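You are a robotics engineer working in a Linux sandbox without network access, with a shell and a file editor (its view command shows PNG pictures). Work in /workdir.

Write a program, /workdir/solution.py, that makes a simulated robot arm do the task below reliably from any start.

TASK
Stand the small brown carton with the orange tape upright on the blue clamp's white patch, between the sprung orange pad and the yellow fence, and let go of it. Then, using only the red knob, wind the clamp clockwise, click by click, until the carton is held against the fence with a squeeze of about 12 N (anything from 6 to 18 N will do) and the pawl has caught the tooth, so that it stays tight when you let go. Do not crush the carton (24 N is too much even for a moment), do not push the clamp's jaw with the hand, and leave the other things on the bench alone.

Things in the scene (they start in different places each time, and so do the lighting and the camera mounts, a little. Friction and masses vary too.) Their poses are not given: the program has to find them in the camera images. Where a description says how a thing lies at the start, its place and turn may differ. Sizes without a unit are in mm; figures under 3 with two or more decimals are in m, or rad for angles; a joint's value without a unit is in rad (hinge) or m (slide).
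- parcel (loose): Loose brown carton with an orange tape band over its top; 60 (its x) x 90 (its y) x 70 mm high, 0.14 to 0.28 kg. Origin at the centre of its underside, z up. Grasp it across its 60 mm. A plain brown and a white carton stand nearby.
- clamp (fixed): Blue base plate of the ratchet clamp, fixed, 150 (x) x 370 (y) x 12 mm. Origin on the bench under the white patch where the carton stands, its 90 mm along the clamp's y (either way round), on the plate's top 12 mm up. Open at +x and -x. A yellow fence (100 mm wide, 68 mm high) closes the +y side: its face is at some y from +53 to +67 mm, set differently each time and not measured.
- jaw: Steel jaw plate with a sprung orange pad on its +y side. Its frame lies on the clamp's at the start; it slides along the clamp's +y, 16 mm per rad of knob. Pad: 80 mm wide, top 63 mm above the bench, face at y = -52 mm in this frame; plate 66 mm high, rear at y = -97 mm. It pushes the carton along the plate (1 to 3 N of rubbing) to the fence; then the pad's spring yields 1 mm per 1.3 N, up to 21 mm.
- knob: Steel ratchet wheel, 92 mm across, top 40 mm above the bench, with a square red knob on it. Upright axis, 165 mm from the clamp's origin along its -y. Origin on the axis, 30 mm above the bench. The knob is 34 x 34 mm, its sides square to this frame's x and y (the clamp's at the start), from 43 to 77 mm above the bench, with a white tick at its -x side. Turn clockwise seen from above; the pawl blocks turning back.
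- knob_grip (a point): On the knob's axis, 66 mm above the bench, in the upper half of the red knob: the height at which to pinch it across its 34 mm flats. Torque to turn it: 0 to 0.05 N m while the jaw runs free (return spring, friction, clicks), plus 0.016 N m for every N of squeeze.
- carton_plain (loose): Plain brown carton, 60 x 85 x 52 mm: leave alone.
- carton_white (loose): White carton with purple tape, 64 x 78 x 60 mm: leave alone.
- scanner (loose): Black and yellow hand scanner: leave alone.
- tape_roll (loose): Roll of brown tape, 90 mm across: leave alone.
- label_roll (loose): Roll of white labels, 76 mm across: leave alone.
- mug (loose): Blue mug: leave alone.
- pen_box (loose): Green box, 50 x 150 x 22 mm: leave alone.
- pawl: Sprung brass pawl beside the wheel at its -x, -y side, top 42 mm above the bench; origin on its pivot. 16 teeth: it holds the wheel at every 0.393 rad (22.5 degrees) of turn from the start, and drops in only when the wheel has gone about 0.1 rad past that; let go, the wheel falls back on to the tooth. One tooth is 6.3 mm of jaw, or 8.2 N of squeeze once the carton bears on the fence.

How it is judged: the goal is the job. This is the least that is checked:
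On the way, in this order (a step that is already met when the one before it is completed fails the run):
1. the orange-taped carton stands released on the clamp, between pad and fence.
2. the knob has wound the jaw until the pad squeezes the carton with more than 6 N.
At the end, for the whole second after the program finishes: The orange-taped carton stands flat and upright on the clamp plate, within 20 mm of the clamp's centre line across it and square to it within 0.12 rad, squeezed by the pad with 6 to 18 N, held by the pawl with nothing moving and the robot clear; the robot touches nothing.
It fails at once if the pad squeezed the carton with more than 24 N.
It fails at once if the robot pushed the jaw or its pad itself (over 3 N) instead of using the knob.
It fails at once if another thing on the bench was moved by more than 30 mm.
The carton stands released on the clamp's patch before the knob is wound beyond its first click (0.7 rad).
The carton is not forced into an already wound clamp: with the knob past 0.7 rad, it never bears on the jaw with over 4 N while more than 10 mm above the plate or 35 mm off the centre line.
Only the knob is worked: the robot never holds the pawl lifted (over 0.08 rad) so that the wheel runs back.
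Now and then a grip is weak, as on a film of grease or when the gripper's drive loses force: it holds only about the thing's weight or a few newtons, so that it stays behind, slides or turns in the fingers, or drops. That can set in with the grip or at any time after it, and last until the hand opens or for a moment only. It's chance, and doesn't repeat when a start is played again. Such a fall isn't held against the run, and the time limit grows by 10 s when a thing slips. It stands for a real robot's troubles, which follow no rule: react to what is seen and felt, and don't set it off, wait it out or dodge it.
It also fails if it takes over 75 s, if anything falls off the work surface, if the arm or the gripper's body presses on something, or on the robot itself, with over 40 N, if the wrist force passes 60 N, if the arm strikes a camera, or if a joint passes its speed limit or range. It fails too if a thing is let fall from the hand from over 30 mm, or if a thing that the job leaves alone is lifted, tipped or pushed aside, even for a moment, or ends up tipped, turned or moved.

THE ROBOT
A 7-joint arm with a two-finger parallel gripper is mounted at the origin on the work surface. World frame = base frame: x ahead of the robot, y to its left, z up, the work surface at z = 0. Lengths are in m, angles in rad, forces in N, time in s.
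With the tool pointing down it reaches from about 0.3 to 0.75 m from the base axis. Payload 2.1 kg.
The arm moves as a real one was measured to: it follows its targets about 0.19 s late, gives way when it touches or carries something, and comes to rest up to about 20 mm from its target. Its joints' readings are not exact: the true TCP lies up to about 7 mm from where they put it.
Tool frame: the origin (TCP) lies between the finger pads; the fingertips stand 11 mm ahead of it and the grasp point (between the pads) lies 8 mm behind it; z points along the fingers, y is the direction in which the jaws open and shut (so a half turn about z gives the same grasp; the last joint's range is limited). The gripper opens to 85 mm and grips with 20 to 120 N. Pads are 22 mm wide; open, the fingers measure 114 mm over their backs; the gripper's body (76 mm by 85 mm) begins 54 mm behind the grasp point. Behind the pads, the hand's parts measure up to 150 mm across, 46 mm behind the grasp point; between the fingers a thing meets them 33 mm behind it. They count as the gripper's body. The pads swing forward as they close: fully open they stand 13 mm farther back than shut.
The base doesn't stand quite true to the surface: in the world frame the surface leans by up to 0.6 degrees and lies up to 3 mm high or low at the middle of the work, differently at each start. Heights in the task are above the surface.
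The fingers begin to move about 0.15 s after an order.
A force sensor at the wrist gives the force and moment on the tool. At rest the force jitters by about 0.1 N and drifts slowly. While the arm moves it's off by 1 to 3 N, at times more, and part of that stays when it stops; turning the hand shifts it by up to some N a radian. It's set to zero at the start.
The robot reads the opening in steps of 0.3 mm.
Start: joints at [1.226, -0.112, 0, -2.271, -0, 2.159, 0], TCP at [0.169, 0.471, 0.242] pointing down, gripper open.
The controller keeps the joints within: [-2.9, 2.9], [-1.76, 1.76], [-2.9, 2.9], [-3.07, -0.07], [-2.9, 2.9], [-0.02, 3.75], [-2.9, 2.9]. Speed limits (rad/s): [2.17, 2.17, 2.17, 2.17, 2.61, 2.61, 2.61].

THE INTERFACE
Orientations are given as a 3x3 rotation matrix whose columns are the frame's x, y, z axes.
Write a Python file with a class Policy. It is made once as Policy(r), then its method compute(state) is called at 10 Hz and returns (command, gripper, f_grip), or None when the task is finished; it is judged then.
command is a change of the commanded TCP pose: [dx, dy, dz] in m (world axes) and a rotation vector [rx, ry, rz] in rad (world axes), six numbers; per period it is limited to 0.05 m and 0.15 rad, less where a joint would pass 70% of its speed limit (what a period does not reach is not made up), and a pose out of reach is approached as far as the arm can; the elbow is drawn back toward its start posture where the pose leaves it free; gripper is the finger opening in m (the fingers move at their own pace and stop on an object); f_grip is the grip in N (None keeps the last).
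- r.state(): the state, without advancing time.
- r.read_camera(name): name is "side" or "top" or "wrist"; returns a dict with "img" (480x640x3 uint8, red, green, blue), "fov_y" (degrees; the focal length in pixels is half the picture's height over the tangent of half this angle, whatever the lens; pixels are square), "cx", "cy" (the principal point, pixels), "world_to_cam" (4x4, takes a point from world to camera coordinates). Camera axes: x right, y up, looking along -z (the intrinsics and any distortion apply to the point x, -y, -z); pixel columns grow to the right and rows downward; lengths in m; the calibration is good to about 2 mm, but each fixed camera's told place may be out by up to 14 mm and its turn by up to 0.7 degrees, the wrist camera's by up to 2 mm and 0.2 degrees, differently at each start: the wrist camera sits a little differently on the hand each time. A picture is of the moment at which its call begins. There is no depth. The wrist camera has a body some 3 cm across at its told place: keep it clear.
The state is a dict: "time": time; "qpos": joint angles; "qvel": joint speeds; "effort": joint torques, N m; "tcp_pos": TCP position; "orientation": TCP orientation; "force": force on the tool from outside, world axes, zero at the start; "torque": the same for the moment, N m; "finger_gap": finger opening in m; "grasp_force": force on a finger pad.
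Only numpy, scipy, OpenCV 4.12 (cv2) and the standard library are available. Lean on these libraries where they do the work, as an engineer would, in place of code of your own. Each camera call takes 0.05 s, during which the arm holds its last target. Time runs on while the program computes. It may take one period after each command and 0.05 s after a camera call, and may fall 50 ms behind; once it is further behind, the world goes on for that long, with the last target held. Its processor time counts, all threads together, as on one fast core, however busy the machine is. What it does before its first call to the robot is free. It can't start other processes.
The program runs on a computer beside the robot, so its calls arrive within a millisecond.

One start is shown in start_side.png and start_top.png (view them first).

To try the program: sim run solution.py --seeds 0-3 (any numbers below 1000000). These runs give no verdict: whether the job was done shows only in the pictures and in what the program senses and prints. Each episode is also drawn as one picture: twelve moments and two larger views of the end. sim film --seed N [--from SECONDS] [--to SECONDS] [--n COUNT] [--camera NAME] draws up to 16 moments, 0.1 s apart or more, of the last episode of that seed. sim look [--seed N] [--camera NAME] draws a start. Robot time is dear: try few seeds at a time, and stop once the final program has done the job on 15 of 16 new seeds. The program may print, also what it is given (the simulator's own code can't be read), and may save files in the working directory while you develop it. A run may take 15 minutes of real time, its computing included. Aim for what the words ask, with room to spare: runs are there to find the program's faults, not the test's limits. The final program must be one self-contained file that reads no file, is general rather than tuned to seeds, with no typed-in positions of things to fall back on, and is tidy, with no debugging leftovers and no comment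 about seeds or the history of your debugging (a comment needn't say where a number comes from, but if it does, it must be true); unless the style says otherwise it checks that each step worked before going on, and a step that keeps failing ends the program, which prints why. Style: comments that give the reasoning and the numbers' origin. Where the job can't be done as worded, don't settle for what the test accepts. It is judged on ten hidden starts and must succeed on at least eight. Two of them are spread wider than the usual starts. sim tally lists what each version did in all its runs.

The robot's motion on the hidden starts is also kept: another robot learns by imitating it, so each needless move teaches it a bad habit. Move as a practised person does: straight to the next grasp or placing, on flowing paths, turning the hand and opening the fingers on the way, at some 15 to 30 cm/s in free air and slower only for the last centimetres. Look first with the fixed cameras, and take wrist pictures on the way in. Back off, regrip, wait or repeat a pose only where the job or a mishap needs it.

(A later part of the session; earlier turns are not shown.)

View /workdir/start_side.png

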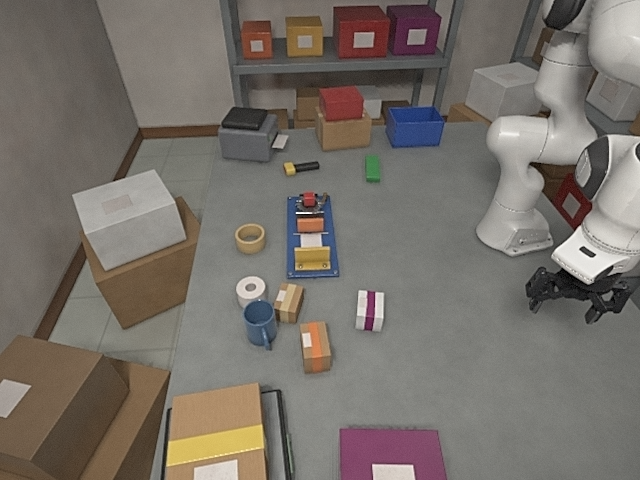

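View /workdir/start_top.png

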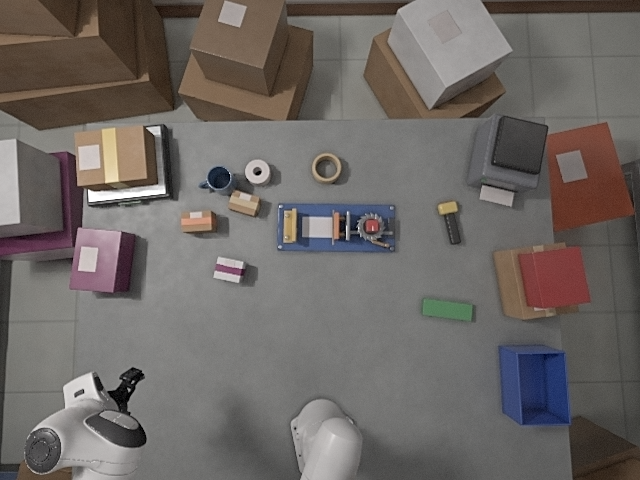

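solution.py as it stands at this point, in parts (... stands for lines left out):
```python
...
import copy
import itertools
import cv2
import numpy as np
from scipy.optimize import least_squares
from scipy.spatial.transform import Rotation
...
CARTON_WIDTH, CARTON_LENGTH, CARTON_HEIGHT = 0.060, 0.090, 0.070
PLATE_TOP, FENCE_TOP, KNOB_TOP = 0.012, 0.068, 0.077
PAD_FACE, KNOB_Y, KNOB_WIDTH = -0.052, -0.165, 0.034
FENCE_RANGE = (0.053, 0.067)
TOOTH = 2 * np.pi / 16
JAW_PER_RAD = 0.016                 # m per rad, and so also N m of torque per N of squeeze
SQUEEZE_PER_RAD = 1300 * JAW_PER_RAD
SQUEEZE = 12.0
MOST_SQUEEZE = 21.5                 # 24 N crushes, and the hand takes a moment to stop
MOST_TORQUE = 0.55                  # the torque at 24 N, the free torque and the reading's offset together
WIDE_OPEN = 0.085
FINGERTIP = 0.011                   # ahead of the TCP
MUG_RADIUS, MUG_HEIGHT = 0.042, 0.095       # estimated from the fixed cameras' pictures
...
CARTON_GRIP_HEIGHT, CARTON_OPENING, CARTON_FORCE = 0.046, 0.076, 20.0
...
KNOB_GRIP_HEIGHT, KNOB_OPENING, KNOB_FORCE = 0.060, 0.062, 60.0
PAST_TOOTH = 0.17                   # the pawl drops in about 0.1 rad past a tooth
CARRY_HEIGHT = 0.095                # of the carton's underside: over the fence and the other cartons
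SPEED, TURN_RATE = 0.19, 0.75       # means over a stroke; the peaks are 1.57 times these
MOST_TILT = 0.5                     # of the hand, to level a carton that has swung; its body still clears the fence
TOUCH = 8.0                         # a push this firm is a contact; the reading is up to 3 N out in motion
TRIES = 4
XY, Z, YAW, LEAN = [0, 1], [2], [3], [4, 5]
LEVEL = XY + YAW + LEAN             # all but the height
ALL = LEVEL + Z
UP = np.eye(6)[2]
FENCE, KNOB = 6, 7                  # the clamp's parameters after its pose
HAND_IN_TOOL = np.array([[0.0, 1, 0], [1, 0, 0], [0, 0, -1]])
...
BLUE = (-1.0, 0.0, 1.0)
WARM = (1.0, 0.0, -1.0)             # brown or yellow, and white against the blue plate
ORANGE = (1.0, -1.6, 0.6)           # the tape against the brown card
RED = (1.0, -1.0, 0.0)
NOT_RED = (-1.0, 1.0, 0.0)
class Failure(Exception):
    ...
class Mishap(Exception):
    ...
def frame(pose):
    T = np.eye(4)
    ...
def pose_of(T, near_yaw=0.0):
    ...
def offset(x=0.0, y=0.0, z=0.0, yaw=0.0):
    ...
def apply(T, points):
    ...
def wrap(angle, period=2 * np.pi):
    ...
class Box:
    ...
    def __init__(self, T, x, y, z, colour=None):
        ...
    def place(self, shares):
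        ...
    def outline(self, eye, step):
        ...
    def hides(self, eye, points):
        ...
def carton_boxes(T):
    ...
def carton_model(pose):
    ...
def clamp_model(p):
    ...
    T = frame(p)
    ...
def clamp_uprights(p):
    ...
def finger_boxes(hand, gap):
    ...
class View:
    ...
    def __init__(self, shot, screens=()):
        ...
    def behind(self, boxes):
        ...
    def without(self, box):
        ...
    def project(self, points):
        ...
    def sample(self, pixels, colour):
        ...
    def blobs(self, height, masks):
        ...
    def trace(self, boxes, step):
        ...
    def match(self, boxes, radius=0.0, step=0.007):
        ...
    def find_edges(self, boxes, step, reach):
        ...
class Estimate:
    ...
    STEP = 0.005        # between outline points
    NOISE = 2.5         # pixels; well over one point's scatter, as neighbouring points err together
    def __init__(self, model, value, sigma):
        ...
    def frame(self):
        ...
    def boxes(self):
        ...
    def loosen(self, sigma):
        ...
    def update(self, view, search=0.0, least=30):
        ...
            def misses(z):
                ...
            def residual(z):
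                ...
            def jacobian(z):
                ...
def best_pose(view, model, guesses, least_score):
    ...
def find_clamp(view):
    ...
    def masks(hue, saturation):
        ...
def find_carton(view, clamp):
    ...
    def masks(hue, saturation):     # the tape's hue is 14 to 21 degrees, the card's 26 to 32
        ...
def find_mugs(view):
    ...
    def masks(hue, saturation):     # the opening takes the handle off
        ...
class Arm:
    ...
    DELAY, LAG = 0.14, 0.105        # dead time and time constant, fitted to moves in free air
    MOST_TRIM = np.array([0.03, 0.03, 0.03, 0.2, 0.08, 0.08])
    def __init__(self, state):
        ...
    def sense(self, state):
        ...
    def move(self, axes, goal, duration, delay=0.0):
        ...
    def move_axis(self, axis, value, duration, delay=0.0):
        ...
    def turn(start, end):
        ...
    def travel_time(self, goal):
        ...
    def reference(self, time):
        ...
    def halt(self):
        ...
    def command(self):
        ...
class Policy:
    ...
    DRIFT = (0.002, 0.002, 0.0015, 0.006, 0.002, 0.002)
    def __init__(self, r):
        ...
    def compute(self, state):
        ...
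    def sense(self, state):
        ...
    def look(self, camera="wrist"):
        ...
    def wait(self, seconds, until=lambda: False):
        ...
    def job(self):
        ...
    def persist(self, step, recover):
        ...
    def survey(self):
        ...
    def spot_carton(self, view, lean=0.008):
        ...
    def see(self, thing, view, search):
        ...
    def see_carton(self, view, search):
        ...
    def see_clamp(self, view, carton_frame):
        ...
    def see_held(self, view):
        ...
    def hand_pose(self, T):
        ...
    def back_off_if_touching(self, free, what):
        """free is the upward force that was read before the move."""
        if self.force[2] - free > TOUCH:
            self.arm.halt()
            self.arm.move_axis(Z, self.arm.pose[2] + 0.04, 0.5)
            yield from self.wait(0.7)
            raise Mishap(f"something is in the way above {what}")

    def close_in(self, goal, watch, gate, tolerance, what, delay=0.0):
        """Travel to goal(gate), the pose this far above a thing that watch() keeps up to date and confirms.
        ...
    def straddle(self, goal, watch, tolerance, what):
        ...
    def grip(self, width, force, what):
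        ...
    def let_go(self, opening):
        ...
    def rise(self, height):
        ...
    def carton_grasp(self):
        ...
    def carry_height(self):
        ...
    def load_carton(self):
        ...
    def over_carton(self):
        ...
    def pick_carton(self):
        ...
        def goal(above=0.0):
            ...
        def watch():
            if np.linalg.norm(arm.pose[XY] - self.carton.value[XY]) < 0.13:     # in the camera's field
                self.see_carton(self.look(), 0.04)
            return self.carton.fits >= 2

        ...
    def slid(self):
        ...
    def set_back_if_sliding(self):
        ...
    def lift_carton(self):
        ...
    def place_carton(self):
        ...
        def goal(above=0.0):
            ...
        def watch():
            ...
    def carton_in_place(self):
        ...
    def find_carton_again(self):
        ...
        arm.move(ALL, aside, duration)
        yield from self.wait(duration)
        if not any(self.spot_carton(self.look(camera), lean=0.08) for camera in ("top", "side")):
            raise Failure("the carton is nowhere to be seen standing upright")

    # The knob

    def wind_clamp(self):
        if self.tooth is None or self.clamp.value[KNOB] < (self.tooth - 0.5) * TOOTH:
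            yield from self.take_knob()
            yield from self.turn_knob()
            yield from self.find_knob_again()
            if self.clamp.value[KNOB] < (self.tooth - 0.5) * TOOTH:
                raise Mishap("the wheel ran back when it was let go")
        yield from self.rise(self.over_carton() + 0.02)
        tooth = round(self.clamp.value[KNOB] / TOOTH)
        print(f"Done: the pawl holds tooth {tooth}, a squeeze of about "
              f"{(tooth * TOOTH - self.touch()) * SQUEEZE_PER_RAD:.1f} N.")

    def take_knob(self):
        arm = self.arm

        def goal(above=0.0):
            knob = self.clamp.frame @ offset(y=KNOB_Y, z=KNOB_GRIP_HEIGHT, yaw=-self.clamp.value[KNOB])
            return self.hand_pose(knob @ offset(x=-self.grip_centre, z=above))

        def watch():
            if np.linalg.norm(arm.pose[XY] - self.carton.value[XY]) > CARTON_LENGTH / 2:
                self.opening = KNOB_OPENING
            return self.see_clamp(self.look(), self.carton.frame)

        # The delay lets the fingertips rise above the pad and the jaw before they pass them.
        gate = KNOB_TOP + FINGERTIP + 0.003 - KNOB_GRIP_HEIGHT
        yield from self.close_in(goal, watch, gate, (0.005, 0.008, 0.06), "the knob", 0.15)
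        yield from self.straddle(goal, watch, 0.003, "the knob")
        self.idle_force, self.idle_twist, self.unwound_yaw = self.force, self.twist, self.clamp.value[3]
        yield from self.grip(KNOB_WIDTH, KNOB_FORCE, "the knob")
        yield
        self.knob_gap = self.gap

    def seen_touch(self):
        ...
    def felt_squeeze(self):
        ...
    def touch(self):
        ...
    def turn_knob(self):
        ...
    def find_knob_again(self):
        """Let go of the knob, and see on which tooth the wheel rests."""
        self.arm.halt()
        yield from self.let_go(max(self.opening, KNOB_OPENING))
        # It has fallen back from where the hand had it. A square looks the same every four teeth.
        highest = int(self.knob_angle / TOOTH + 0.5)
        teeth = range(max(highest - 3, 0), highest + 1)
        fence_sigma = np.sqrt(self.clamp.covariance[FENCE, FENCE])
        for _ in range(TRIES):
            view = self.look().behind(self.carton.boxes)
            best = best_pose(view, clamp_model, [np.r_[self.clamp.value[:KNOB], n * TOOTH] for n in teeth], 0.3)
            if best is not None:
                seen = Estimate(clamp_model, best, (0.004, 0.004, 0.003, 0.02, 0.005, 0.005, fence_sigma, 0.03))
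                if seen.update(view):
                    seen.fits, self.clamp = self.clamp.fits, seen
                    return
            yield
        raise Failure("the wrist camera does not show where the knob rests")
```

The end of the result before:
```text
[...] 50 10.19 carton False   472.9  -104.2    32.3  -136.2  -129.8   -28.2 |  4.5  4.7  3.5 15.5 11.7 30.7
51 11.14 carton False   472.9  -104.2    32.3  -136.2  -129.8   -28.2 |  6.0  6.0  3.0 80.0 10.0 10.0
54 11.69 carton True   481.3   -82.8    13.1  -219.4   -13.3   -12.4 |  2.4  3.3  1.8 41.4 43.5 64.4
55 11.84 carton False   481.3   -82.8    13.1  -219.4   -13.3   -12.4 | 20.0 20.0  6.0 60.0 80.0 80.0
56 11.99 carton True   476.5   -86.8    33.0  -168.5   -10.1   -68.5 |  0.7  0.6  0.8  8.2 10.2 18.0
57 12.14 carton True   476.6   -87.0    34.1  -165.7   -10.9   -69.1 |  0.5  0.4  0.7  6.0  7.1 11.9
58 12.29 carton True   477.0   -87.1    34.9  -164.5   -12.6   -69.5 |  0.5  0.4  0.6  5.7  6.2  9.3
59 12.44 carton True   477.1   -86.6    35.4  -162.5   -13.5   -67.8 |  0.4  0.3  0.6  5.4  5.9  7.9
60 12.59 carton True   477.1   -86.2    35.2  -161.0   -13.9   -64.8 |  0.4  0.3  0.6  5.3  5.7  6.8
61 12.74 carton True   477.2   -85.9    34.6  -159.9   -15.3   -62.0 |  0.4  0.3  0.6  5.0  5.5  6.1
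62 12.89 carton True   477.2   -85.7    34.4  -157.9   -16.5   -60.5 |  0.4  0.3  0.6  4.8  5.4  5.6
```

```bash
cd /workdir && python3 - <<'E'
import pickle,glob
for f in sorted(glob.glob('d/run*'))[-14:]:
    L=pickle.load(open(f,'rb'))
    try: tg=[s['time'] for s,o,t,d in L['steps'] if 'grip' in d['ph']][0]
    except Exception: continue
    print(f,''.join('T' if ok else 'f' for i,n,ok,*_ in L['fits'] if n=='carton' and L['shots'][i][1]['time']<tg), ''.join('T' if ok else 'f' for i,n,ok,*_ in L['fits'] if n=='clamp'), ''.join('T' if ok else 'f' for i,n,ok,*_ in L['fits'] if n=='held'))
E
```

```text
d/run_1799217578611.pkl TTTTTTTTTT TTTTTTTTTTTTTTTTTTTTTTTTTTT TTTTTTTTTTTTTTTTTTTTTTTT
d/run_1799218290932.pkl TTTTTTTTTTTT TTTTTTTTTTTTTTTTTTTTTTTTTT TTTTTTTTTTTTTTTTTTTTT
d/run_1799218290933.pkl TTTTTTTTTT fTTTTTTTTTTTTTTTTTTTTTTTTTT TTTTTTTTTTTTTTTTTTTTTTTTTTTTT
d/run_1799218577215_3a6b.pkl TTTTTTTTTT TTTTTTTTTTTTTTTTTTTTTTTTT TTTTTTTTTTTTTTTTTTTT
d/run_1799218577215_7d91.pkl TTTTTTTTTTT fTTTTTTTTTTTTTTTTTTTTTTTTT TTTTTTTTTTTTTTTTTTTTTTTTT
d/run_1799218577215_da2b.pkl TTTTTTTTTTTT fTTTTTTTTTTTTTTTTTTTTTTTTTTTTTT TTTTTTTTTTTTTTTTTTTTT
d/run_1799218950220_838c.pkl TTTTTTTTT TTTTTTTTTTTTTTTTTTTTTTTTTTTTT TTTffTTTTTTTTTTTTTTTTTTTTTTTTTTTT
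d/run_1799218950280_e7bf.pkl TTTTTTTTTTTT TTTTTTTTTTTTTTTTTTTTTTTTTT TTTTTTTTTTTTTTTTTTTTTTT
d/run_1799218950994_e9f7.pkl TTTTTTTTTT TTTTTTTTTTTTTTTTTTTTTTTTTT TTTTTTTTTTTTTTTTTTTTTTTTTTTT
d/run_1799219324762_20af.pkl TTTTTTTTT TTTTTTTTTTTTTTTTTTTTTTTTTTTTTTTTTTTTT TTTTTTTTTTfTffffTTTTTTTTTTTTTTTTTTTT
d/run_1799219387234_8550.pkl TTTTTTTTTTT TTTTTTTTTTTTTTTTTTTTTTTTTTTTTTTTTTTTTTTTTTTTTTTTTTTTTTTTTTTTTTTTTTTTTTTTTTTTTTTTTTTTTTTTTTTTTTTTTTT TTTTTTTTTTTTTTTTTTTTfffffTTfTTTTTTTTTTTTTTTTTTTTTTTTTTTTTTTTTTTTTTTTTTTTTTTTTTTTTTTTTTTTTTTTTTTTTTTTTTTTTTTTTTTTTTTTTTTTTTTTTTTTTTTTT
d/run_1799219471190_eb1c.pkl TTTTTTTTTT TTTTTTTTTTTTTTTTTTTTTT TTTTTTTTTTTTfTfTffTTTTTTTTTTTTTTTTTTTTTTTT
d/run_1799219697521_9aae.pkl TTTTTTTTTTT TTTTTTTTTTTTTTTTTTTTTTTTTT TTTTTTTTTTTTTTTTTTTTTTT
d/run_1799219757145_ed3f.pkl TTTTTTTTTTT TTTTTTTTT TTTTTTTTTTTTTTTfTffff
```

```bash
cd /workdir && python3 - <<'E'
s=open('solution.py').read()
def rep(a,b,n=1):
    global s
    assert s.count(a)==n,(a,s.count(a))
    s=s.replace(a,b)
rep('''            if np.linalg.norm(arm.pose[XY] - self.carton.value[XY]) < 0.13:     # in the camera's field
                self.see_carton(self.look(), 0.04)
            return self.carton.fits >= 2
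''','''            in_field = np.linalg.norm(arm.pose[XY] - self.carton.value[XY]) < 0.13
            return in_field and self.see_carton(self.look(), 0.04) and self.carton.fits >= 2
''')
a=s.index('    def wind_clamp('); b=s.index('    def take_knob(')
s=s[:a]+'''    def wind_clamp(self):
        if not self.wound():        # a slip may have come after the last click
            yield from self.take_knob()
            yield from self.turn_knob()
            yield from self.let_go(KNOB_OPENING)
        yield from self.rise(self.over_carton() + 0.02)
        yield from self.wait(0.5, lambda: self.arm.pose[2] > self.arm.goal[2] - 0.002)
        yield from self.see_knob()
        if not self.wound():
            raise Mishap("the wheel ran back when it was let go")
        tooth = round(self.clamp.value[KNOB] / TOOTH)
        print(f"Done: the pawl holds tooth {tooth}, a squeeze of about "
              f"{(tooth * TOOTH - self.touch()) * SQUEEZE_PER_RAD:.1f} N.")

    def wound(self):
        return self.tooth is not None and self.clamp.value[KNOB] > (self.tooth - 0.5) * TOOTH

'''+s[b:]
rep('''        """Let go of the knob, and see on which tooth the wheel rests."""
        self.arm.halt()
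        yield from self.let_go(max(self.opening, KNOB_OPENING))
''','''        self.arm.halt()
        yield from self.let_go(max(self.opening, KNOB_OPENING))
        yield from self.see_knob()

    def see_knob(self):
        """See on which tooth the released wheel rests."""
''')
open('solution.py','w').write(s)
E
(cat solution.py rec.py inj.py; echo "DROP,SLIP=0.9,1.62") > t.py; sim run t.py --seeds 16; python3 show.py -1 s 5.3 40 | cut -c1-190
```

```text
seed 16: ran (21.46 s, 1.66 s of it while the program computed)
  peaks (forces smoothed over 0.04 s; joint_speed as a share of its limit): {'wrist_N': 15.77, 'joint_speed': 0.59}
  printed:
      [inject] drop 5.5917
    At 6.5 s: the carton slipped out of the fingers
      [inject] slip 17.0083
      [dev] tooth 4 seen N 13.2 felt N 11.9 peak felt 13.2 fence 53.0
    At 17.2 s: the knob slipped in the fingers
    Done: the pawl holds tooth 4, a squeeze of about 12.7 N.
    d/run_1799219883696_f9ff.pkl
seed 16 drawn, picture: /workdir/pics/film_20_16.png
1 run
 5.44 place_carton            503.5   61.3  146.4 -0.246 |e  -9.7  -3.4   2.5 -30.9 |tr   -1   -5    5    4 |F  -1.1   0.6  -1.9 Tz -0.012 gap 59.6 gf 29.1  c48
 5.59 place_carton            516.4   39.4  147.4 -0.167 |e -10.3  -2.2   1.9 -29.0 |tr   -1   -5    5    4 |F   0.0  -1.0  -1.4 Tz -0.009 gap 59.6 gf 29.1  c43
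 5.74 place_carton            526.7   22.3  146.5 -0.109 |e  -9.4  -3.1   1.7 -27.0 |tr   -0   -4    5    5 |F   1.0  -0.7  -1.1 Tz  0.002 gap 59.6 gf 29.1  c39
 5.89 place_carton            532.7   12.6  144.2 -0.078 |e  -7.1  -5.2   2.8 -21.8 |tr    2   -0    4   10 |F   0.4  -0.7  -0.3 Tz  0.018 gap 62.9 gf  0.0  c119
 6.09 place_carton            533.7   12.8  139.5 -0.066 |e  -5.4  -4.5   5.1 -10.3 |tr    5    2    4   14 |F  -0.1  -0.4  -0.5 Tz  0.003 gap 62.9 gf  0.0  c74
 6.24 place_carton            535.7   17.9  141.0 -0.061 |e  -2.6  -0.2  -5.9  -2.9 |tr    5    0    4   14 |F   0.4   0.2  -1.1 Tz -0.001 gap 62.9 gf  0.0  c166
 6.46 find_carton_again/let_  543.5   20.1  160.1 -0.059 |e   5.7   0.3 -29.2 -40.9 |tr    1   -0    9   16 |F   1.0  -1.4   0.6 Tz -0.009 gap 39.9 gf  0.0  c12
 6.61 find_carton_again/let_  544.5   20.0  166.8 -0.055 |e   6.6   0.3 -22.6 -37.2 |tr   -1   -0    9   17 |F   0.3  -1.0  -0.6 Tz -0.014 gap 17.2 gf  0.0  c0
 6.71 find_carton_again/let_  543.2   21.2  173.9 -0.042 |e   5.3   1.4 -15.4 -23.9 |tr   -2   -1   11   19 |F  -0.2  -0.1  -0.7 Tz  0.016 gap 15.6 gf  0.0  c0
 6.81 find_carton_again/let_  541.8   23.2  183.1 -0.030 |e   4.0   3.4  -6.2 -12.1 |tr   -3   -3   11   20 |F   0.7  -0.2  -0.1 Tz  0.000 gap 30.5 gf  0.0  c0
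 6.91 find_carton_again/let_  540.8   24.1  190.0 -0.021 |e   3.0   4.3   0.7  -3.1 |tr   -4   -4    8   19 |F   0.3  -0.1   0.3 Tz  0.004 gap 45.4 gf  0.0  c0
 7.01 find_carton_again/let_  540.5   23.2  193.7 -0.015 |e   2.6   3.4   4.3   3.1 |tr   -4   -5    6   16 |F   0.3   0.4   0.3 Tz  0.007 gap 60.3 gf  0.0  c0
 7.11 find_carton_again       540.4   21.5  194.0 -0.012 |e   2.5   1.7   4.7   6.2 |tr   -5   -5    5   14 |F   0.1   0.1  -0.0 Tz  0.008 gap 74.2 gf  0.0  c0
 7.21 pick_carton/close_in    538.1   19.2  191.7 -0.009 |e   0.3  -0.6   2.3   8.8 |tr   -5   -4    4    9 |F  -0.1  -0.2  -0.0 Tz  0.002 gap 76.1 gf  0.0  c72
 7.41 pick_carton/close_in    536.8   18.9  190.3 -0.009 |e  -1.1  -0.9   1.0   9.3 |tr   -4   -4    4    5 |F  -0.1  -0.0  -0.4 Tz  0.001 gap 76.1 gf  0.0  c25
 7.56 pick_carton/close_in    536.1   17.0  189.6 -0.013 |e  -1.7  -1.7   0.3  16.5 |tr   -4   -4    4   -0 |F   0.1   0.2   0.2 Tz  0.006 gap 76.1 gf  0.0  c17
 7.71 pick_carton/close_in    532.9   12.1  185.8 -0.048 |e  -4.5  -2.2   4.2  26.6 |tr   -2   -3    4   -5 |F   1.3  -0.5   0.2 Tz  0.026 gap 76.1 gf  0.0  c19
 7.86 pick_carton/close_in    530.1    7.0  172.7 -0.101 |e  -7.3  -3.0  10.5  17.1 |tr    1   -1    4   -5 |F   0.1  -1.2   0.7 Tz  0.019 gap 76.1 gf  0.0  c16
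 8.01 pick_carton/close_in    530.2    5.3  149.7 -0.134 |e  -7.3  -3.7  12.4  -5.7 |tr    4    1    4    4 |F   0.3  -0.6  -0.2 Tz  0.018 gap 76.1 gf  0.0  c13
 8.16 pick_carton/close_in    531.7    7.9  124.4 -0.141 |e  -5.8  -1.1   9.2 -12.5 |tr    6    0    3    8 |F  -0.0  -0.6  -0.8 Tz  0.010 gap 76.1 gf  0.0  c14
 8.31 pick_carton/straddle    533.9   10.2  106.9 -0.136 |e  -3.1   1.3   3.4  -8.0 |tr    6   -0    4   10 |F  -0.4  -0.1  -0.6 Tz -0.003 gap 76.1 gf  0.0  c13
 8.46 pick_carton/straddle    536.7   10.2  102.3 -0.131 |e   0.2   1.2  -0.5  -4.4 |tr    5   -1    4   11 |F  -0.7   0.2  -1.2 Tz  0.001 gap 76.1 gf  0.0  c18
 8.61 pick_carton/straddle    539.6    9.7  102.5 -0.129 |e   3.7  -0.1   2.2  -2.8 |tr    3   -0    4   11 |F   0.1   0.4   0.7 Tz  0.006 gap 76.1 gf  0.0  c22
 8.76 pick_carton/straddle    539.0   10.5   96.8 -0.128 |e   3.5  -0.7   8.0  -1.7 |tr    2   -0    4   12 |F   0.4  -0.3   0.4 Tz  0.006 gap 76.1 gf  0.0  c19
 8.91 pick_carton/straddle    536.9   11.6   88.2 -0.128 |e   1.7  -0.5   9.4  -0.7 |tr    3   -0    3   12 |F   0.0  -0.6   0.2 Tz  0.005 gap 76.1 gf  0.0  c0
 9.01 pick_carton/straddle    534.9   12.6   78.8 -0.126 |e  -0.1  -0.1   8.7   1.3 |tr    3   -0    2   11 |F   0.6   0.6  -0.0 Tz -0.002 gap 76.1 gf  0.0  c0
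 9.11 pick_carton/straddle    533.6   13.5   70.7 -0.124 |e  -1.3   0.4   5.8   3.7 |tr    4   -1    1    9 |F  -0.0   0.8  -0.1 Tz  0.007 gap 76.1 gf  0.0  c0
 9.21 pick_carton/grip/wait   533.4   13.9   66.2 -0.123 |e  -1.4   0.8   2.0   4.9 |tr    4   -1    2    7 |F   0.0   0.2  -0.5 Tz  0.001 gap 76.1 gf  0.0  c0
 9.31 pick_carton/grip/wait   533.8   13.9   64.7 -0.124 |e  -1.0   0.7   0.5   4.5 |tr    4   -1    2    6 |F   0.2  -0.1  -0.2 Tz -0.003 gap 76.1 gf  0.0  c0
 9.41 pick_carton/grip/wait   534.5   13.5   64.7 -0.125 |e  -0.3   0.2   0.5   3.2 |tr    4   -1    2    6 |F   0.1   0.3  -0.3 Tz  0.001 gap 70.3 gf  0.0  c0
 9.51 lift_carton             535.0   13.2   65.2 -0.126 |e   0.2  -0.1   1.0   2.0 |tr    4   -1    1    5 |F   0.8  -0.2   0.0 Tz  0.022 gap 59.9 gf 22.3  c0
 9.61 lift_carton             535.1   13.2   65.0 -0.127 |e   0.3  -0.1   0.8   1.2 |tr    4   -1    1    5 |F  -0.9  -0.3   1.9 Tz  0.010 gap 59.9 gf 22.9  c18
 9.76 lift_carton             535.2   13.2   65.2 -0.127 |e   0.4  -0.0  -2.2   0.8 |tr    4   -1    2    5 |F  -0.3  -0.2   0.5 Tz  0.007 gap 59.9 gf 22.6  c21
 9.91 lift_carton             537.2   13.8   69.6 -0.122 |e   2.4   0.6 -12.6   5.8 |tr    2   -1    2    1 |F   0.4   0.2  -2.0 Tz -0.005 gap 59.9 gf 22.2  c19
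10.06 place_carton            539.2   14.7   85.5 -0.112 |e   4.4   1.4 -18.4  16.2 |tr    0   -2    2   -8 |F   0.9  -1.0  -2.8 Tz -0.005 gap 59.9 gf 22.2  c14
10.21 place_carton            539.5   15.3  109.1 -0.112 |e   4.7   2.1 -16.2  16.3 |tr   -2   -3    3  -13 |F   0.1   0.3  -2.4 Tz -0.012 gap 59.9 gf 22.2  c36
10.36 place_carton            537.8   14.8  128.6 -0.113 |e   2.9   1.5 -10.7  12.7 |tr   -2   -3    5  -16 |F   0.1   0.6  -0.6 Tz -0.007 gap 59.9 gf 22.2  c45
10.51 place_carton            536.0   14.2  136.1 -0.104 |e   0.3   0.1  -5.2  -0.6 |tr   -2   -3    6  -15 |F   0.2  -0.1  -0.8 Tz  0.013 gap 59.9 gf 22.2  c41
10.66 place_carton            534.1   16.0  135.7 -0.096 |e  -2.5   0.6  -1.6 -30.7 |tr   -0   -4    6    2 |F   0.3   0.1  -1.3 Tz  0.008 gap 59.9 gf 22.2  c93
10.86 place_carton            533.6   16.7  135.1 -0.092 |e  -3.2   1.5   2.3 -32.9 |tr    1   -4    5   12 |F   0.1   0.3  -0.9 Tz -0.001 gap 59.9 gf 22.2  c44
11.01 place_carton            531.5   14.6  129.3 -0.079 |e  -5.4  -0.2   4.9 -19.5 |tr    4   -4    5   16 |F   0.3   0.1  -1.3 Tz -0.003 gap 59.9 gf 22.2  c35
11.16 place_carton            529.6   11.8  117.7 -0.067 |e  -7.5  -2.7   6.6  -7.4 |tr    7   -2    5   16 |F  -1.1   0.2  -1.3 Tz  0.017 gap 59.9 gf 22.2  c42
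11.31 place_carton            531.9   10.6  102.2 -0.058 |e  -5.3  -3.7   6.7   0.8 |tr    8   -1    5   14 |F   0.3  -0.3  -2.5 Tz  0.008 gap 59.9 gf 22.2  c31
11.46 place_carton            534.2   11.5   90.6 -0.056 |e  -3.0  -2.7   6.2   3.0 |tr    8   -0    5   13 |F   0.8   0.6  -2.6 Tz  0.002 gap 59.9 gf 22.2  c2
11.56 place_carton            535.5   12.8   79.6 -0.055 |e  -1.6  -1.4   5.1   2.9 |tr    8   -0    4   12 |F   0.9   0.0  -1.3 Tz -0.001 gap 59.9 gf 22.2  c0
11.66 place_carton            536.3   13.8   69.5 -0.055 |e  -0.7  -0.4   3.1   2.5 |tr    8   -0    4   12 |F   0.2  -0.1  -2.5 Tz  0.000 gap 59.9 gf 22.2  c0
11.76 place_carton            536.9   14.1   65.1 -0.055 |e  -0.1  -0.2   3.9   2.1 |tr    8   -0    4   11 |F   1.5  -0.2  -0.4 Tz -0.016 gap 59.9 gf 25.1  c0
11.86 place_carton/let_go/wa  537.7   14.2   64.9 -0.056 |e   0.7  -0.3   7.8   1.3 |tr    8   -0    4   11 |F  -1.7  -0.4   2.8 Tz  0.040 gap 59.9 gf 25.4  c0
11.96 place_carton/let_go/wa  537.8   14.2   64.8 -0.056 |e   0.9  -0.3   7.8   0.8 |tr    8   -0    4   11 |F  -1.2  -0.2   2.6 Tz  0.037 gap 59.9 gf 25.1  c0
12.06 place_carton/let_go/wa  538.2   14.2   64.6 -0.057 |e   1.3  -0.3   7.5   0.4 |tr    8   -0    4   11 |F  -0.2   0.5   0.5 Tz  0.002 gap 65.8 gf  0.0  c0
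12.16 place_carton            538.8   14.2   63.1 -0.057 |e   1.9  -0.2   6.0   0.3 |tr    7   -0   -0   11 |F  -0.2   0.0  -0.1 Tz  0.004 gap 79.4 gf  0.0  c0
12.26 take_knob/close_in      538.7   14.5   61.1 -0.057 |e   1.7   0.0   4.0   0.2 |tr    7   -0   -0   11 |F   0.1   0.4   0.3 Tz  0.002 gap 84.9 gf  0.0  c44
12.41 take_knob/close_in      538.8   14.7   61.1 -0.057 |e   1.8   0.3  -1.0   0.3 |tr    6   -0   -0   11 |F  -0.2   0.1   0.2 Tz -0.003 gap 84.9 gf  0.0  c27
12.56 take_knob/close_in      542.5   14.6   67.8 -0.057 |e   5.5   0.2 -13.9   0.6 |tr    5   -0    0   11 |F   0.2  -0.2  -0.7 Tz -0.002 gap 84.9 gf  0.0  c33
12.71 take_knob/close_in      544.9   11.4   84.0 -0.061 |e   8.4   2.9 -16.8  -3.5 |tr    4   -1    0   11 |F   0.8   1.0  -1.2 Tz -0.003 gap 84.9 gf  0.0  c34
12.86 take_knob/close_in      546.0   -8.8   97.0 -0.064 |e  11.2   9.7  -7.8  -6.0 |tr    4   -1    0   11 |F  -0.4   2.0   0.8 Tz -0.010 gap 84.9 gf  0.0  c30
13.01 take_knob/close_in      544.5  -50.0  100.4 -0.067 |e  12.4   9.8  -4.5  -8.9 |tr    4   -1    1   11 |F  -0.6   1.2   0.4 Tz -0.012 gap 84.9 gf  0.0  c28
13.16 take_knob/close_in      538.2  -96.5  100.6 -0.072 |e   8.9   6.8  -4.1 -12.4 |tr    4   -1    1   11 |F  -0.2  -1.5  -1.4 Tz -0.005 gap 84.9 gf  0.0  c30
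13.31 take_knob/close_in      530.7 -131.8  100.9 -0.075 |e   3.8   4.8  -2.0 -14.8 |tr    4   -0    1   12 |F  -0.6  -1.9  -1.7 Tz  0.002 gap 72.9 gf  0.0  c37
13.46 take_knob/straddle      526.7 -146.5  100.6 -0.075 |e   1.3   2.8   0.5 -14.8 |tr    4    1    1   18 |F  -0.3  -1.2   0.1 Tz  0.005 gap 61.9 gf  0.0  c31
13.61 take_knob/straddle      525.6 -147.4   98.7 -0.070 |e   1.1   2.1   1.5  -9.8 |tr    3   -0    0   21 |F   0.2  -0.0   0.5 Tz -0.005 gap 61.9 gf  0.0  c34
13.76 take_knob/straddle      524.4 -147.2   94.7 -0.058 |e   0.8   2.1   2.1   3.4 |tr    3   -1    0   16 |F   0.6  -0.0   0.8 Tz  0.008 gap 61.9 gf  0.0  c32
13.91 take_knob/straddle      523.9 -147.9   89.4 -0.051 |e   0.7   1.5   3.5  10.5 |tr    3   -1   -0   11 |F   0.6  -0.5   0.7 Tz  0.012 gap 61.9 gf  0.0  c0
14.01 take_knob/straddle      523.5 -148.6   81.9 -0.048 |e   0.5   1.0   4.3  14.1 |tr    3   -1   -0    6 |F  -0.0   0.5  -0.7 Tz  0.004 gap 61.9 gf  0.0  c0
14.11 take_knob/straddle      522.8 -149.3   72.8 -0.045 |e  -0.2   0.4   3.1  16.9 |tr    3   -1   -1    0 |F  -0.1  -0.7   0.0 Tz  0.003 gap 61.9 gf  0.0  c0
14.21 take_knob/grip/wait     522.2 -149.5   65.3 -0.043 |e  -0.9   0.1   0.7  18.7 |tr    4   -1    0   -6 |F   0.6   0.2   0.1 Tz  0.012 gap 61.9 gf  0.0 th -0.015 c0
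14.31 take_knob/grip/wait     522.2 -149.4   61.5 -0.045 |e  -1.0   0.1  -2.0  16.9 |tr    4   -1    2  -10 |F  -0.0  -0.1  -0.6 Tz  0.009 gap 61.9 gf  0.0 th -0.013 c0
14.41 take_knob/grip/wait     522.6 -149.1   60.9 -0.049 |e  -0.5   0.5  -2.7  12.8 |tr    4   -2    3  -12 |F   0.1   0.2   0.0 Tz  0.004 gap 56.1 gf  0.0 th -0.009 c0
14.51 take_knob/grip/wait     523.3 -148.8   61.1 -0.053 |e   0.2   0.7  -2.5   8.5 |tr    4   -2    3  -14 |F   0.2   0.2  -0.1 Tz -0.005 gap 41.5 gf  0.0 th -0.005 c0
14.61 take_knob               523.7 -148.7   61.4 -0.056 |e   0.5   0.8  -2.2   5.7 |tr    4   -2    3  -14 |F  -0.7  -0.0   1.3 Tz  0.048 gap 33.4 gf 62.0 th -0.002 c0
14.71 turn_knob               523.7 -148.7   61.4 -0.057 |e   0.5   0.8  -2.2   4.4 |tr    4   -2    3  -15 |F  -0.9   0.2   1.5 Tz  0.043 gap 33.4 gf 61.9 th -0.001 c0
14.81 turn_knob               523.7 -148.7   61.4 -0.058 |e   0.5   0.8  -2.2   3.4 |tr    4   -2    3  -16 |F  -1.0   0.5   1.7 Tz  0.053 gap 33.4 gf 61.9 th 0.000 c0
14.91 turn_knob               523.7 -148.7   61.4 -0.068 |e   0.5   0.8  -2.2  -6.3 |tr    3   -2    4  -16 |F  -0.9   0.4   2.0 Tz  0.060 gap 33.4 gf 61.9 th 0.010 c0
15.01 turn_knob               523.7 -148.7   61.4 -0.093 |e   0.5   0.8  -2.2 -11.0 |tr    3   -2    4  -17 |F  -0.6   0.4   1.5 Tz  0.076 gap 33.4 gf 61.9 th 0.035 c0
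15.11 turn_knob               523.7 -148.7   61.4 -0.135 |e   0.5   0.8  -2.2 -13.1 |tr    3   -2    4  -18 |F  -0.5   0.5   1.4 Tz  0.065 gap 33.4 gf 62.0 th 0.077 c0
15.21 turn_knob               523.7 -148.7   61.4 -0.196 |e   0.5   0.8  -2.2 -13.6 |tr    3   -2    4  -19 |F  -0.4  -0.2   1.4 Tz  0.090 gap 33.4 gf 62.0 th 0.138 c0
15.31 turn_knob               523.7 -148.7   61.4 -0.271 |e   0.5   0.8  -2.2  -9.1 |tr    3   -2    4  -21 |F   0.6   0.8   0.7 Tz  0.076 gap 33.4 gf 61.9 th 0.213 c1
15.41 turn_knob               523.7 -148.8   61.4 -0.355 |e   0.6   0.8  -2.2  -3.3 |tr    3   -2    4  -24 |F  -0.1   0.2   1.5 Tz  0.059 gap 33.4 gf 61.9 th 0.297 c0
15.51 turn_knob               523.8 -148.8   61.5 -0.443 |e   0.6   0.8  -2.1  -1.1 |tr    3   -2    4  -26 |F   1.0   0.2  -1.7 Tz  0.072 gap 33.4 gf 61.6 th 0.385 c1
15.61 turn_knob               523.8 -148.8   61.5 -0.532 |e   0.6   0.8  -2.0  -0.3 |tr    3   -2    3  -28 |F   1.6   0.9  -4.0 Tz  0.070 gap 33.4 gf 61.2 th 0.474 c0
15.71 turn_knob               523.8 -148.8   61.5 -0.622 |e   0.6   0.8  -2.0  -0.1 |tr    4   -2    2  -30 |F   1.8  -0.4  -4.3 Tz  0.083 gap 33.4 gf 61.4 th 0.564 c0
15.81 turn_knob               523.8 -148.8   61.5 -0.714 |e   0.7   0.8  -2.0  -1.4 |tr    4   -2    2  -31 |F   1.5   0.6  -4.0 Tz  0.085 gap 33.4 gf 61.4 th 0.656 c0
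15.91 turn_knob               523.8 -148.8   61.5 -0.806 |e   0.7   0.7  -2.1  -3.5 |tr    4   -2    1  -31 |F   1.9   0.5  -3.5 Tz  0.072 gap 33.4 gf 61.5 th 0.748 c0
16.01 turn_knob               523.8 -148.8   61.5 -0.897 |e   0.7   0.7  -2.1  -5.3 |tr    4   -2    1  -31 |F   1.2   0.4  -3.0 Tz  0.064 gap 33.4 gf 61.5 th 0.839 c0
16.11 turn_knob               523.8 -148.9   61.5 -0.989 |e   0.7   0.7  -2.1  -6.4 |tr    4   -2    0  -31 |F   1.6   0.7  -2.9 Tz  0.069 gap 33.4 gf 61.5 th 0.930 c0
16.21 turn_knob               523.9 -148.9   61.5 -1.079 |e   0.7   0.7  -2.1  -6.7 |tr    4   -2    0  -31 |F  -0.1   0.2  -1.6 Tz  0.079 gap 33.4 gf 61.6 th 1.021 c0
16.31 turn_knob               523.9 -148.9   61.5 -1.169 |e   0.7   0.7  -2.1  -6.4 |tr    4   -2    0  -31 |F  -0.2   0.5  -1.9 Tz  0.097 gap 33.4 gf 61.7 th 1.111 c0
16.41 turn_knob               523.9 -148.9   61.5 -1.258 |e   0.7   0.6  -2.1  -5.7 |tr    4   -2    0  -31 |F   0.3   0.9  -1.4 Tz  0.130 gap 33.4 gf 61.7 th 1.200 c0
16.51 turn_knob               523.9 -148.9   61.5 -1.345 |e   0.7   0.6  -2.1  -3.0 |tr    4   -2   -0  -32 |F   0.2   0.8  -1.7 Tz  0.135 gap 33.4 gf 61.8 th 1.287 c0
16.61 turn_knob               523.9 -149.0   61.5 -1.427 |e   0.7   0.6  -2.1   0.6 |tr    4   -2   -0  -33 |F   0.1   0.9  -1.8 Tz  0.187 gap 33.4 gf 61.9 th 1.369 c0
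16.71 turn_knob               523.9 -149.0   61.5 -1.502 |e   0.7   0.6  -2.1   2.4 |tr    4   -2   -0  -34 |F   0.1  -0.4  -1.9 Tz  0.206 gap 33.4 gf 61.9 th 1.444 c0
16.81 turn_knob               523.9 -149.0   61.5 -1.570 |e   0.8   0.6  -2.1   3.1 |tr    4   -2   -0  -35 |F  -0.4   0.3  -1.4 Tz  0.214 gap 33.4 gf 61.9 th 1.512 c0
16.91 turn_knob               523.9 -149.0   61.5 -1.630 |e   0.8   0.5  -2.1   3.4 |tr    4   -2   -0  -36 |F  -0.6  -0.1  -1.8 Tz  0.228 gap 33.4 gf 62.0 th 1.572 c0
17.01 turn_knob               523.9 -149.0   61.5 -1.681 |e   0.8   0.5  -2.1   3.6 |tr    4   -2   -1  -36 |F  -0.9   0.7  -1.4 Tz  0.243 gap 33.4 gf 62.0 th 1.623 c0
17.11 turn_knob               523.9 -149.0   61.5 -1.724 |e   0.8   0.5  -2.1   3.6 |tr    4   -2   -1  -36 |F  -0.9   0.2  -0.9 Tz  0.251 gap 33.4 gf 62.2 th 1.666 c0
17.21 find_knob_again/let_go  523.9 -149.3   61.1 -1.760 |e   0.8   0.2  -2.4  38.9 |tr    4   -2   -1  -34 |F  -2.7   1.7  -1.0 Tz -0.177 gap 39.2 gf  0.0 th 1.702 c0
17.31 find_knob_again/let_go  524.8 -149.6   61.4 -1.789 |e   1.6  -0.1  -2.2   9.4 |tr    4   -2   -1  -29 |F  -0.9   0.6   0.2 Tz -0.040 gap 44.1 gf  0.0 th 1.731 c0
17.41 find_knob_again/let_go  525.3 -149.8   61.5 -1.804 |e   2.1  -0.2  -2.0  -4.9 |tr    4   -2   -1  -25 |F  -1.0   0.6   0.1 Tz -0.037 gap 44.1 gf  0.0 th 1.746 c0
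17.51 find_knob_again/let_go  525.4 -149.9   61.6 -1.808 |e   2.3  -0.3  -2.0  -9.1 |tr    4   -2   -1  -22 |F  -0.7   0.4   0.1 Tz -0.026 gap 44.1 gf  0.0 th 1.750 c0
17.61 find_knob_again/let_go  525.5 -149.9   61.6 -1.808 |e   2.3  -0.3  -1.9  -9.3 |tr    4   -2   -1  -19 |F  -0.8   0.5   0.4 Tz -0.022 gap 49.9 gf  0.0 th 1.750 c0
17.71 rise/wait               525.6 -149.5   61.6 -1.808 |e   2.5   0.0  -2.0  -8.8 |tr    2   -2    1  -16 |F  -0.7   0.5   0.2 Tz -0.026 gap 61.9 gf  0.0 th 1.750 c64
17.86 rise/wait               525.8 -149.0   61.4 -1.807 |e   2.6   0.6  -2.1  -8.2 |tr    1   -2    1  -14 |F  -0.8   0.8   0.2 Tz -0.025 gap 61.9 gf  0.0 th 1.749 c0
17.96 rise/wait               525.7 -148.8   61.3 -1.807 |e   2.6   0.8  -2.3  -8.5 |tr    1   -2    2  -11 |F  -0.7   0.5  -0.2 Tz -0.029 gap 61.9 gf  0.0 th 1.749 c0
18.06 rise/wait               526.4 -149.7   63.2 -1.806 |e   3.3  -0.1  -4.9  -6.8 |tr   -1   -2    2  -10 |F  -1.4   0.7  -0.6 Tz -0.027 gap 61.9 gf  0.0 th 1.748 c0
18.16 rise/wait               527.1 -150.7   70.4 -1.802 |e   4.0  -1.1  -9.5  -3.0 |tr   -2   -1    2  -10 |F  -0.5  -0.5  -1.2 Tz -0.034 gap 61.9 gf  0.0 th 1.744 c1
18.26 rise/wait               527.0 -150.8   83.5 -1.798 |e   3.8  -1.2 -12.0   0.8 |tr   -3   -1    3  -12 |F   0.6   0.0  -1.8 Tz -0.023 gap 61.9 gf  0.0 th 1.740 c0
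18.36 wait                    526.7 -150.2   99.7 -1.795 |e   3.6  -0.7 -11.0   3.6 |tr   -4   -1    3  -13 |F  -0.3   0.6   1.0 Tz -0.034 gap 61.9 gf  0.0 th 1.737 c0
18.46 wait                    526.0 -149.6  113.9 -1.795 |e   2.8  -0.1  -7.7   4.2 |tr   -5   -1    4  -15 |F  -1.1   0.7   1.0 Tz -0.020 gap 61.9 gf  0.0 th 1.737 c0
18.56 wait                    524.9 -149.4  122.2 -1.795 |e   1.8   0.2  -2.8   3.5 |tr   -5   -1    4  -15 |F  -0.4   0.4   1.3 Tz -0.031 gap 61.9 gf  0.0 th 1.737 c0
18.66                         523.1 -149.2  124.5 -1.797 |e  -0.0   0.4  -0.6   1.9 |tr   -5   -1    4  -15 |F  -0.7   0.7   1.1 Tz -0.029 gap 61.9 gf  0.0 th 1.738 c77
```

```bash
cd /workdir && python3 show.py -1 s 2.7 5.5 | cut -c1-170; python3 show.py -1 f 2.7 5.5 | grep held; python3 show.py -1 f 17 20; awk 'length>120{print FILENAME": "FNR": "length}' solution.py; python3 -m pyflakes solution.py 2>&1 | head; for c in $(grep -oE '\b[A-Z_]{3,}\b' solution.py | sort | uniq -c | awk '$1==1{print $2}'); do echo once: $c; done; grep -n -iE 'seed|debug|todo' solution.py
```

View /workdir/pics/film_20_16.png

```text
 2.74 pick_carton/grip/wait   345.0  379.1   48.0 -1.222 |e   0.2   0.3  -1.8  -5.9 |tr    2    4    2  -15 |F  -0.6   0.3  -0.5 Tz -0.015 gap 76.1 gf  0.0  c0
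 2.84 pick_carton/grip/wait   345.4  379.8   48.1 -1.222 |e   0.6   1.0  -1.6  -6.2 |tr    1    3    2  -13 |F  -0.8   0.4  -0.4 Tz -0.019 gap 70.3 gf  0.0  c0
 2.94 lift_carton             345.8  380.5   48.6 -1.223 |e   1.0   1.7  -1.2  -6.6 |tr    1    3    3  -11 |F   0.0   0.4  -0.3 Tz  0.026 gap 59.6 gf 22.4  c0
 3.04 lift_carton             345.7  380.5   48.5 -1.224 |e   1.0   1.7  -1.3  -7.4 |tr    1    2    3   -8 |F  -0.7   0.5  -1.2 Tz -0.010 gap 59.6 gf 22.4  c20
 3.19 lift_carton             346.0  380.7   49.1 -1.224 |e   1.2   2.0  -4.4  -7.9 |tr    0    1    3   -5 |F  -0.7   0.3  -1.4 Tz -0.013 gap 59.6 gf 22.4  c28
 3.34 lift_carton             347.8  383.5   57.8 -1.224 |e   3.0   4.8 -12.6  -8.0 |tr   -2   -1    4   -2 |F  -0.9   0.2  -2.3 Tz -0.022 gap 59.6 gf 22.4  c22
 3.49 place_carton            346.7  384.7   78.9 -1.224 |e   1.9   6.0 -16.8  -8.0 |tr   -2   -4    4    1 |F  -0.9  -0.8  -1.8 Tz -0.020 gap 59.6 gf 22.4  c22
 3.64 place_carton            344.6  383.7  106.4 -1.219 |e  -0.2   5.0 -14.1  -3.2 |tr   -1   -5    4    1 |F  -1.6  -0.5  -1.0 Tz -0.020 gap 59.6 gf 22.4  c17
 3.79 place_carton            344.3  380.6  128.6 -1.213 |e  -0.8   2.4  -8.1   1.6 |tr   -1   -5    5    1 |F  -1.2  -0.3  -0.1 Tz -0.017 gap 59.6 gf 22.4  c21
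 3.94 place_carton            348.0  374.6  137.9 -1.204 |e  -0.9   3.4  -1.9 -11.7 |tr   -1   -5    5    1 |F  -1.2   0.2  -0.3 Tz -0.027 gap 59.6 gf 22.4  c14
 4.09 place_carton            355.9  362.7  137.2 -1.164 |e  -0.9   6.3  -2.6 -19.4 |tr   -1   -6    5    2 |F  -1.0   1.3  -1.4 Tz -0.037 gap 59.6 gf 22.4  c20
 4.24 place_carton            363.7  349.1  135.1 -1.124 |e  -0.4   6.6  -4.7 -23.5 |tr   -1   -6    5    2 |F  -1.7   0.9  -0.8 Tz -0.052 gap 59.6 gf 22.3  c0
 4.34 place_carton            373.8  331.9  133.8 -1.069 |e   0.6   6.1  -6.0 -21.4 |tr   -1   -6    5    2 |F  -0.8   1.5  -0.6 Tz -0.016 gap 59.9 gf 10.0  c1
 4.44 place_carton            393.5  297.0  133.8 -0.969 |e   4.4   1.0  -6.0 -16.8 |tr   -1   -6    5    2 |F  -1.3   0.4  -0.9 Tz -0.018 gap 59.6 gf 29.1  c18
 4.59 place_carton            406.1  273.3  134.6 -0.911 |e   5.1  -0.3  -5.2 -30.2 |tr   -1   -6    5    2 |F   0.4  -1.9  -2.5 Tz -0.034 gap 59.6 gf 29.1  c1
 4.69 place_carton            416.5  252.6  135.4 -0.844 |e   2.7   2.8  -4.4 -38.4 |tr   -1   -6    5    3 |F  -1.2   0.1  -1.6 Tz -0.019 gap 59.6 gf 29.1  c0
 4.79 place_carton            436.5  214.0  136.2 -0.713 |e   2.6   1.8  -3.8 -26.8 |tr   -1   -6    5    3 |F  -0.6   2.0  -0.3 Tz -0.010 gap 59.6 gf 29.1  c21
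 4.94 place_carton            449.5  185.2  136.3 -0.641 |e   2.0  -1.6  -4.0 -35.9 |tr   -1   -6    5    3 |F   1.5  -1.9  -1.2 Tz -0.024 gap 59.6 gf 29.1  c0
 5.04 place_carton            458.9  160.9  136.5 -0.567 |e  -2.0  -0.8  -4.3 -42.1 |tr   -1   -6    5    3 |F   0.6  -0.6  -2.2 Tz -0.012 gap 59.6 gf 29.1  c0
 5.14 place_carton            475.1  122.5  139.7 -0.436 |e  -5.2  -3.1  -1.9 -26.0 |tr   -1   -6    5    3 |F   0.6   0.3  -0.6 Tz  0.005 gap 59.6 gf 29.1  c41
 5.29 place_carton            490.2   87.9  144.0 -0.339 |e  -7.6  -5.0   1.4 -33.6 |tr   -1   -5    5    3 |F  -0.5  -0.8  -2.3 Tz -0.026 gap 59.6 gf 29.1  c39
 5.44 place_carton            503.5   61.3  146.4 -0.246 |e  -9.7  -3.4   2.5 -30.9 |tr   -1   -5    5    4 |F  -1.1   0.6  -1.9 Tz -0.012 gap 59.6 gf 29.1  c48
11 3.04 held True     1.3    -2.5   -44.8    -0.9     3.9     2.6 |  0.4  0.3  0.6  5.4  6.2  6.7
12 3.19 held True     1.3    -2.5   -44.8    -1.1     4.0     2.9 |  0.3  0.2  0.6  4.2  4.8  6.4
13 3.34 held True     1.3    -2.5   -44.9    -1.4     4.0     1.1 |  0.3  0.3  0.6  3.9  4.2  6.4
14 3.49 held True     1.3    -2.6   -45.0    -1.2     3.7     0.5 |  0.3  0.3  0.6  3.7  3.9  6.4
15 3.64 held True     1.3    -2.5   -44.9    -1.3     3.5     0.9 |  0.3  0.3  0.6  3.7  3.7  6.4
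16 3.79 held True     1.4    -2.5   -44.9    -1.2     3.2     0.9 |  0.2  0.3  0.6  3.6  3.6  6.3
17 3.94 held True     1.4    -2.5   -45.0    -1.6     3.0     0.8 |  0.2  0.3  0.6  3.6  3.5  6.3
18 4.09 held True     1.4    -2.5   -45.0    -1.8     2.7     0.5 |  0.2  0.3  0.6  3.6  3.5  6.3
19 4.44 held True     1.4    -1.9   -50.3    -1.6     2.6    12.4 |  0.2  0.3  0.7  3.5  3.6  6.4
20 4.79 held True     1.3    -1.8   -50.8    -1.7     2.7    15.0 |  0.2  0.3  0.6  3.5  3.6  6.4
21 5.14 held True     1.3    -1.9   -50.7    -1.8     2.6    14.9 |  0.2  0.3  0.6  3.5  3.6  7.8
22 5.29 held True     1.2    -1.9   -50.6    -1.7     3.1    11.9 |  0.2  0.3  0.7  3.5  3.6  6.8
23 5.44 held True     1.1    -1.8   -50.6    -1.6     3.4    12.8 |  0.2  0.3  0.6  3.5  3.6  6.7
66 17.71 clamp True   533.4    13.7     1.4   -57.7    -7.7   -18.3    53.0  1580.1 |  0.3  0.3  0.7  2.1  3.2  3.7  0.2 17.2
67 18.66 clamp True   534.2    11.7     1.4   -59.8    -4.7   -16.5    53.0  1570.8 |  0.2  0.3  0.7  1.8  3.1  3.6  0.2 17.9
once: BORDER_REPLICATE
once: CHAIN_APPROX_SIMPLE
once: MORPH_ELLIPSE
once: MORPH_OPEN
once: RETR_EXTERNAL
once: WARP_INVERSE_MAP
```

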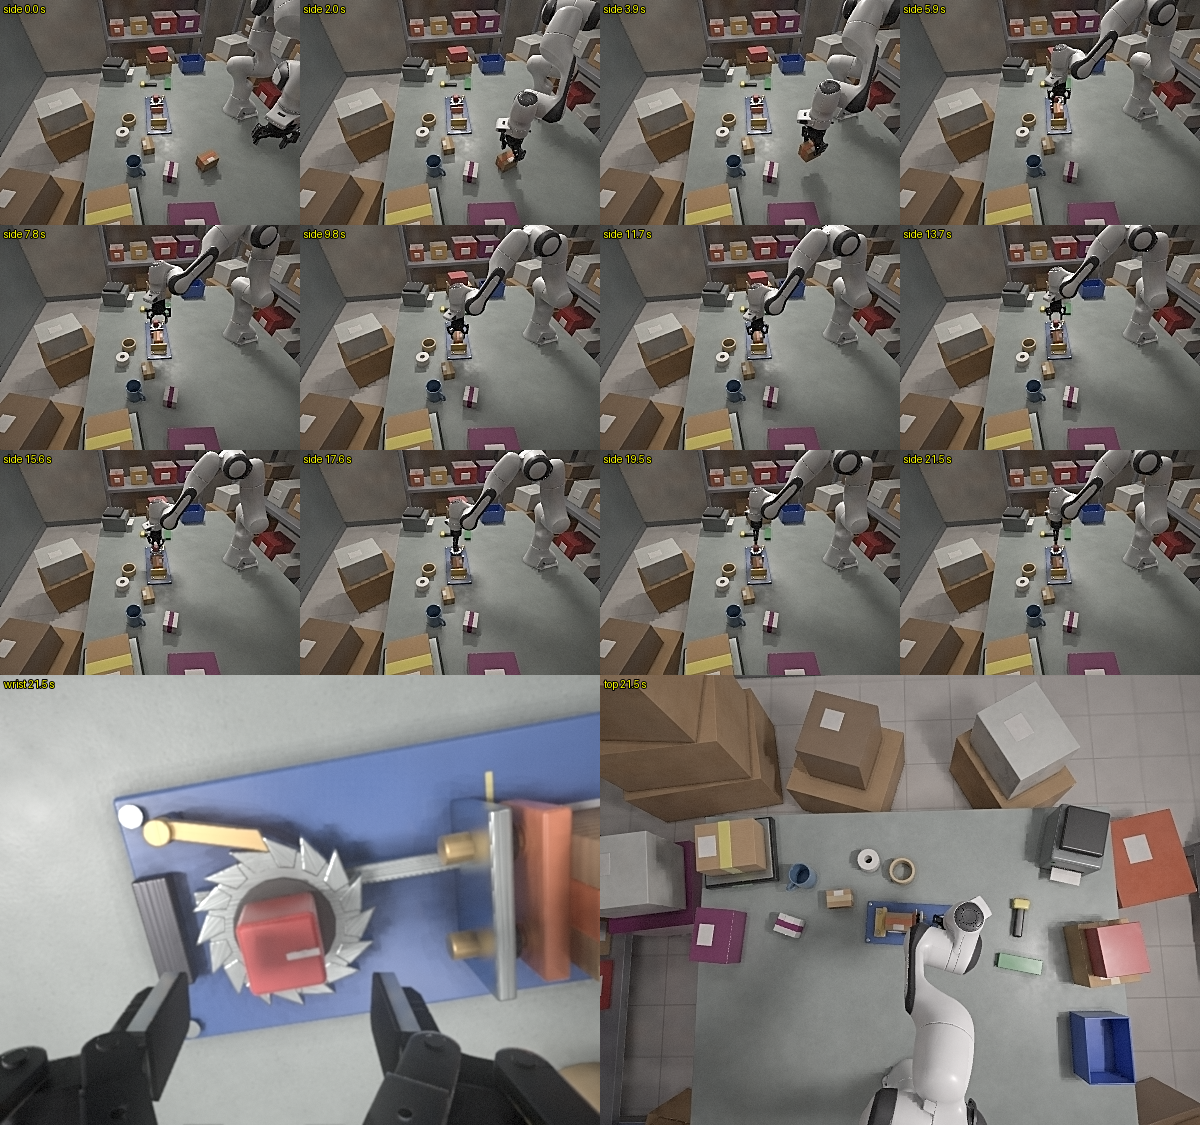

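```bash
cd /workdir && sim run solution.py --seeds 100-103
```

```text
seed 100: ran (17.17 s, 0.12 s of it while the program computed)
  peaks (forces smoothed over 0.04 s; joint_speed as a share of its limit): {'wrist_N': 14.45, 'joint_speed': 0.43}
  printed:
    Done: the pawl holds tooth 5, a squeeze of about 10.3 N.
seed 101: ran (16.95 s, 0.1 s of it while the program computed)
  peaks (forces smoothed over 0.04 s; joint_speed as a share of its limit): {'wrist_N': 15.73, 'joint_speed': 0.34}
  printed:
    Done: the pawl holds tooth 6, a squeeze of about 14.1 N.
seed 102: ran (16.0 s, 0.15 s of it while the program computed)
  peaks (forces smoothed over 0.04 s; joint_speed as a share of its limit): {'wrist_N': 12.59, 'joint_speed': 0.36}
  printed:
    Done: the pawl holds tooth 5, a squeeze of about 13.5 N.
seed 103: ran (15.53 s, 0.08 s of it while the program computed)
  peaks (forces smoothed over 0.04 s; joint_speed as a share of its limit): {'wrist_N': 15.13, 'joint_speed': 0.59}
  printed:
    Done: the pawl holds tooth 4, a squeeze of about 11.5 N.
seed 100 drawn, picture: /workdir/pics/film_24_100.png
seed 101 drawn, picture: /workdir/pics/film_24_101.png
seed 102 drawn, picture: /workdir/pics/film_24_102.png
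seed 103 drawn, picture: /workdir/pics/film_24_103.png
4 run
```

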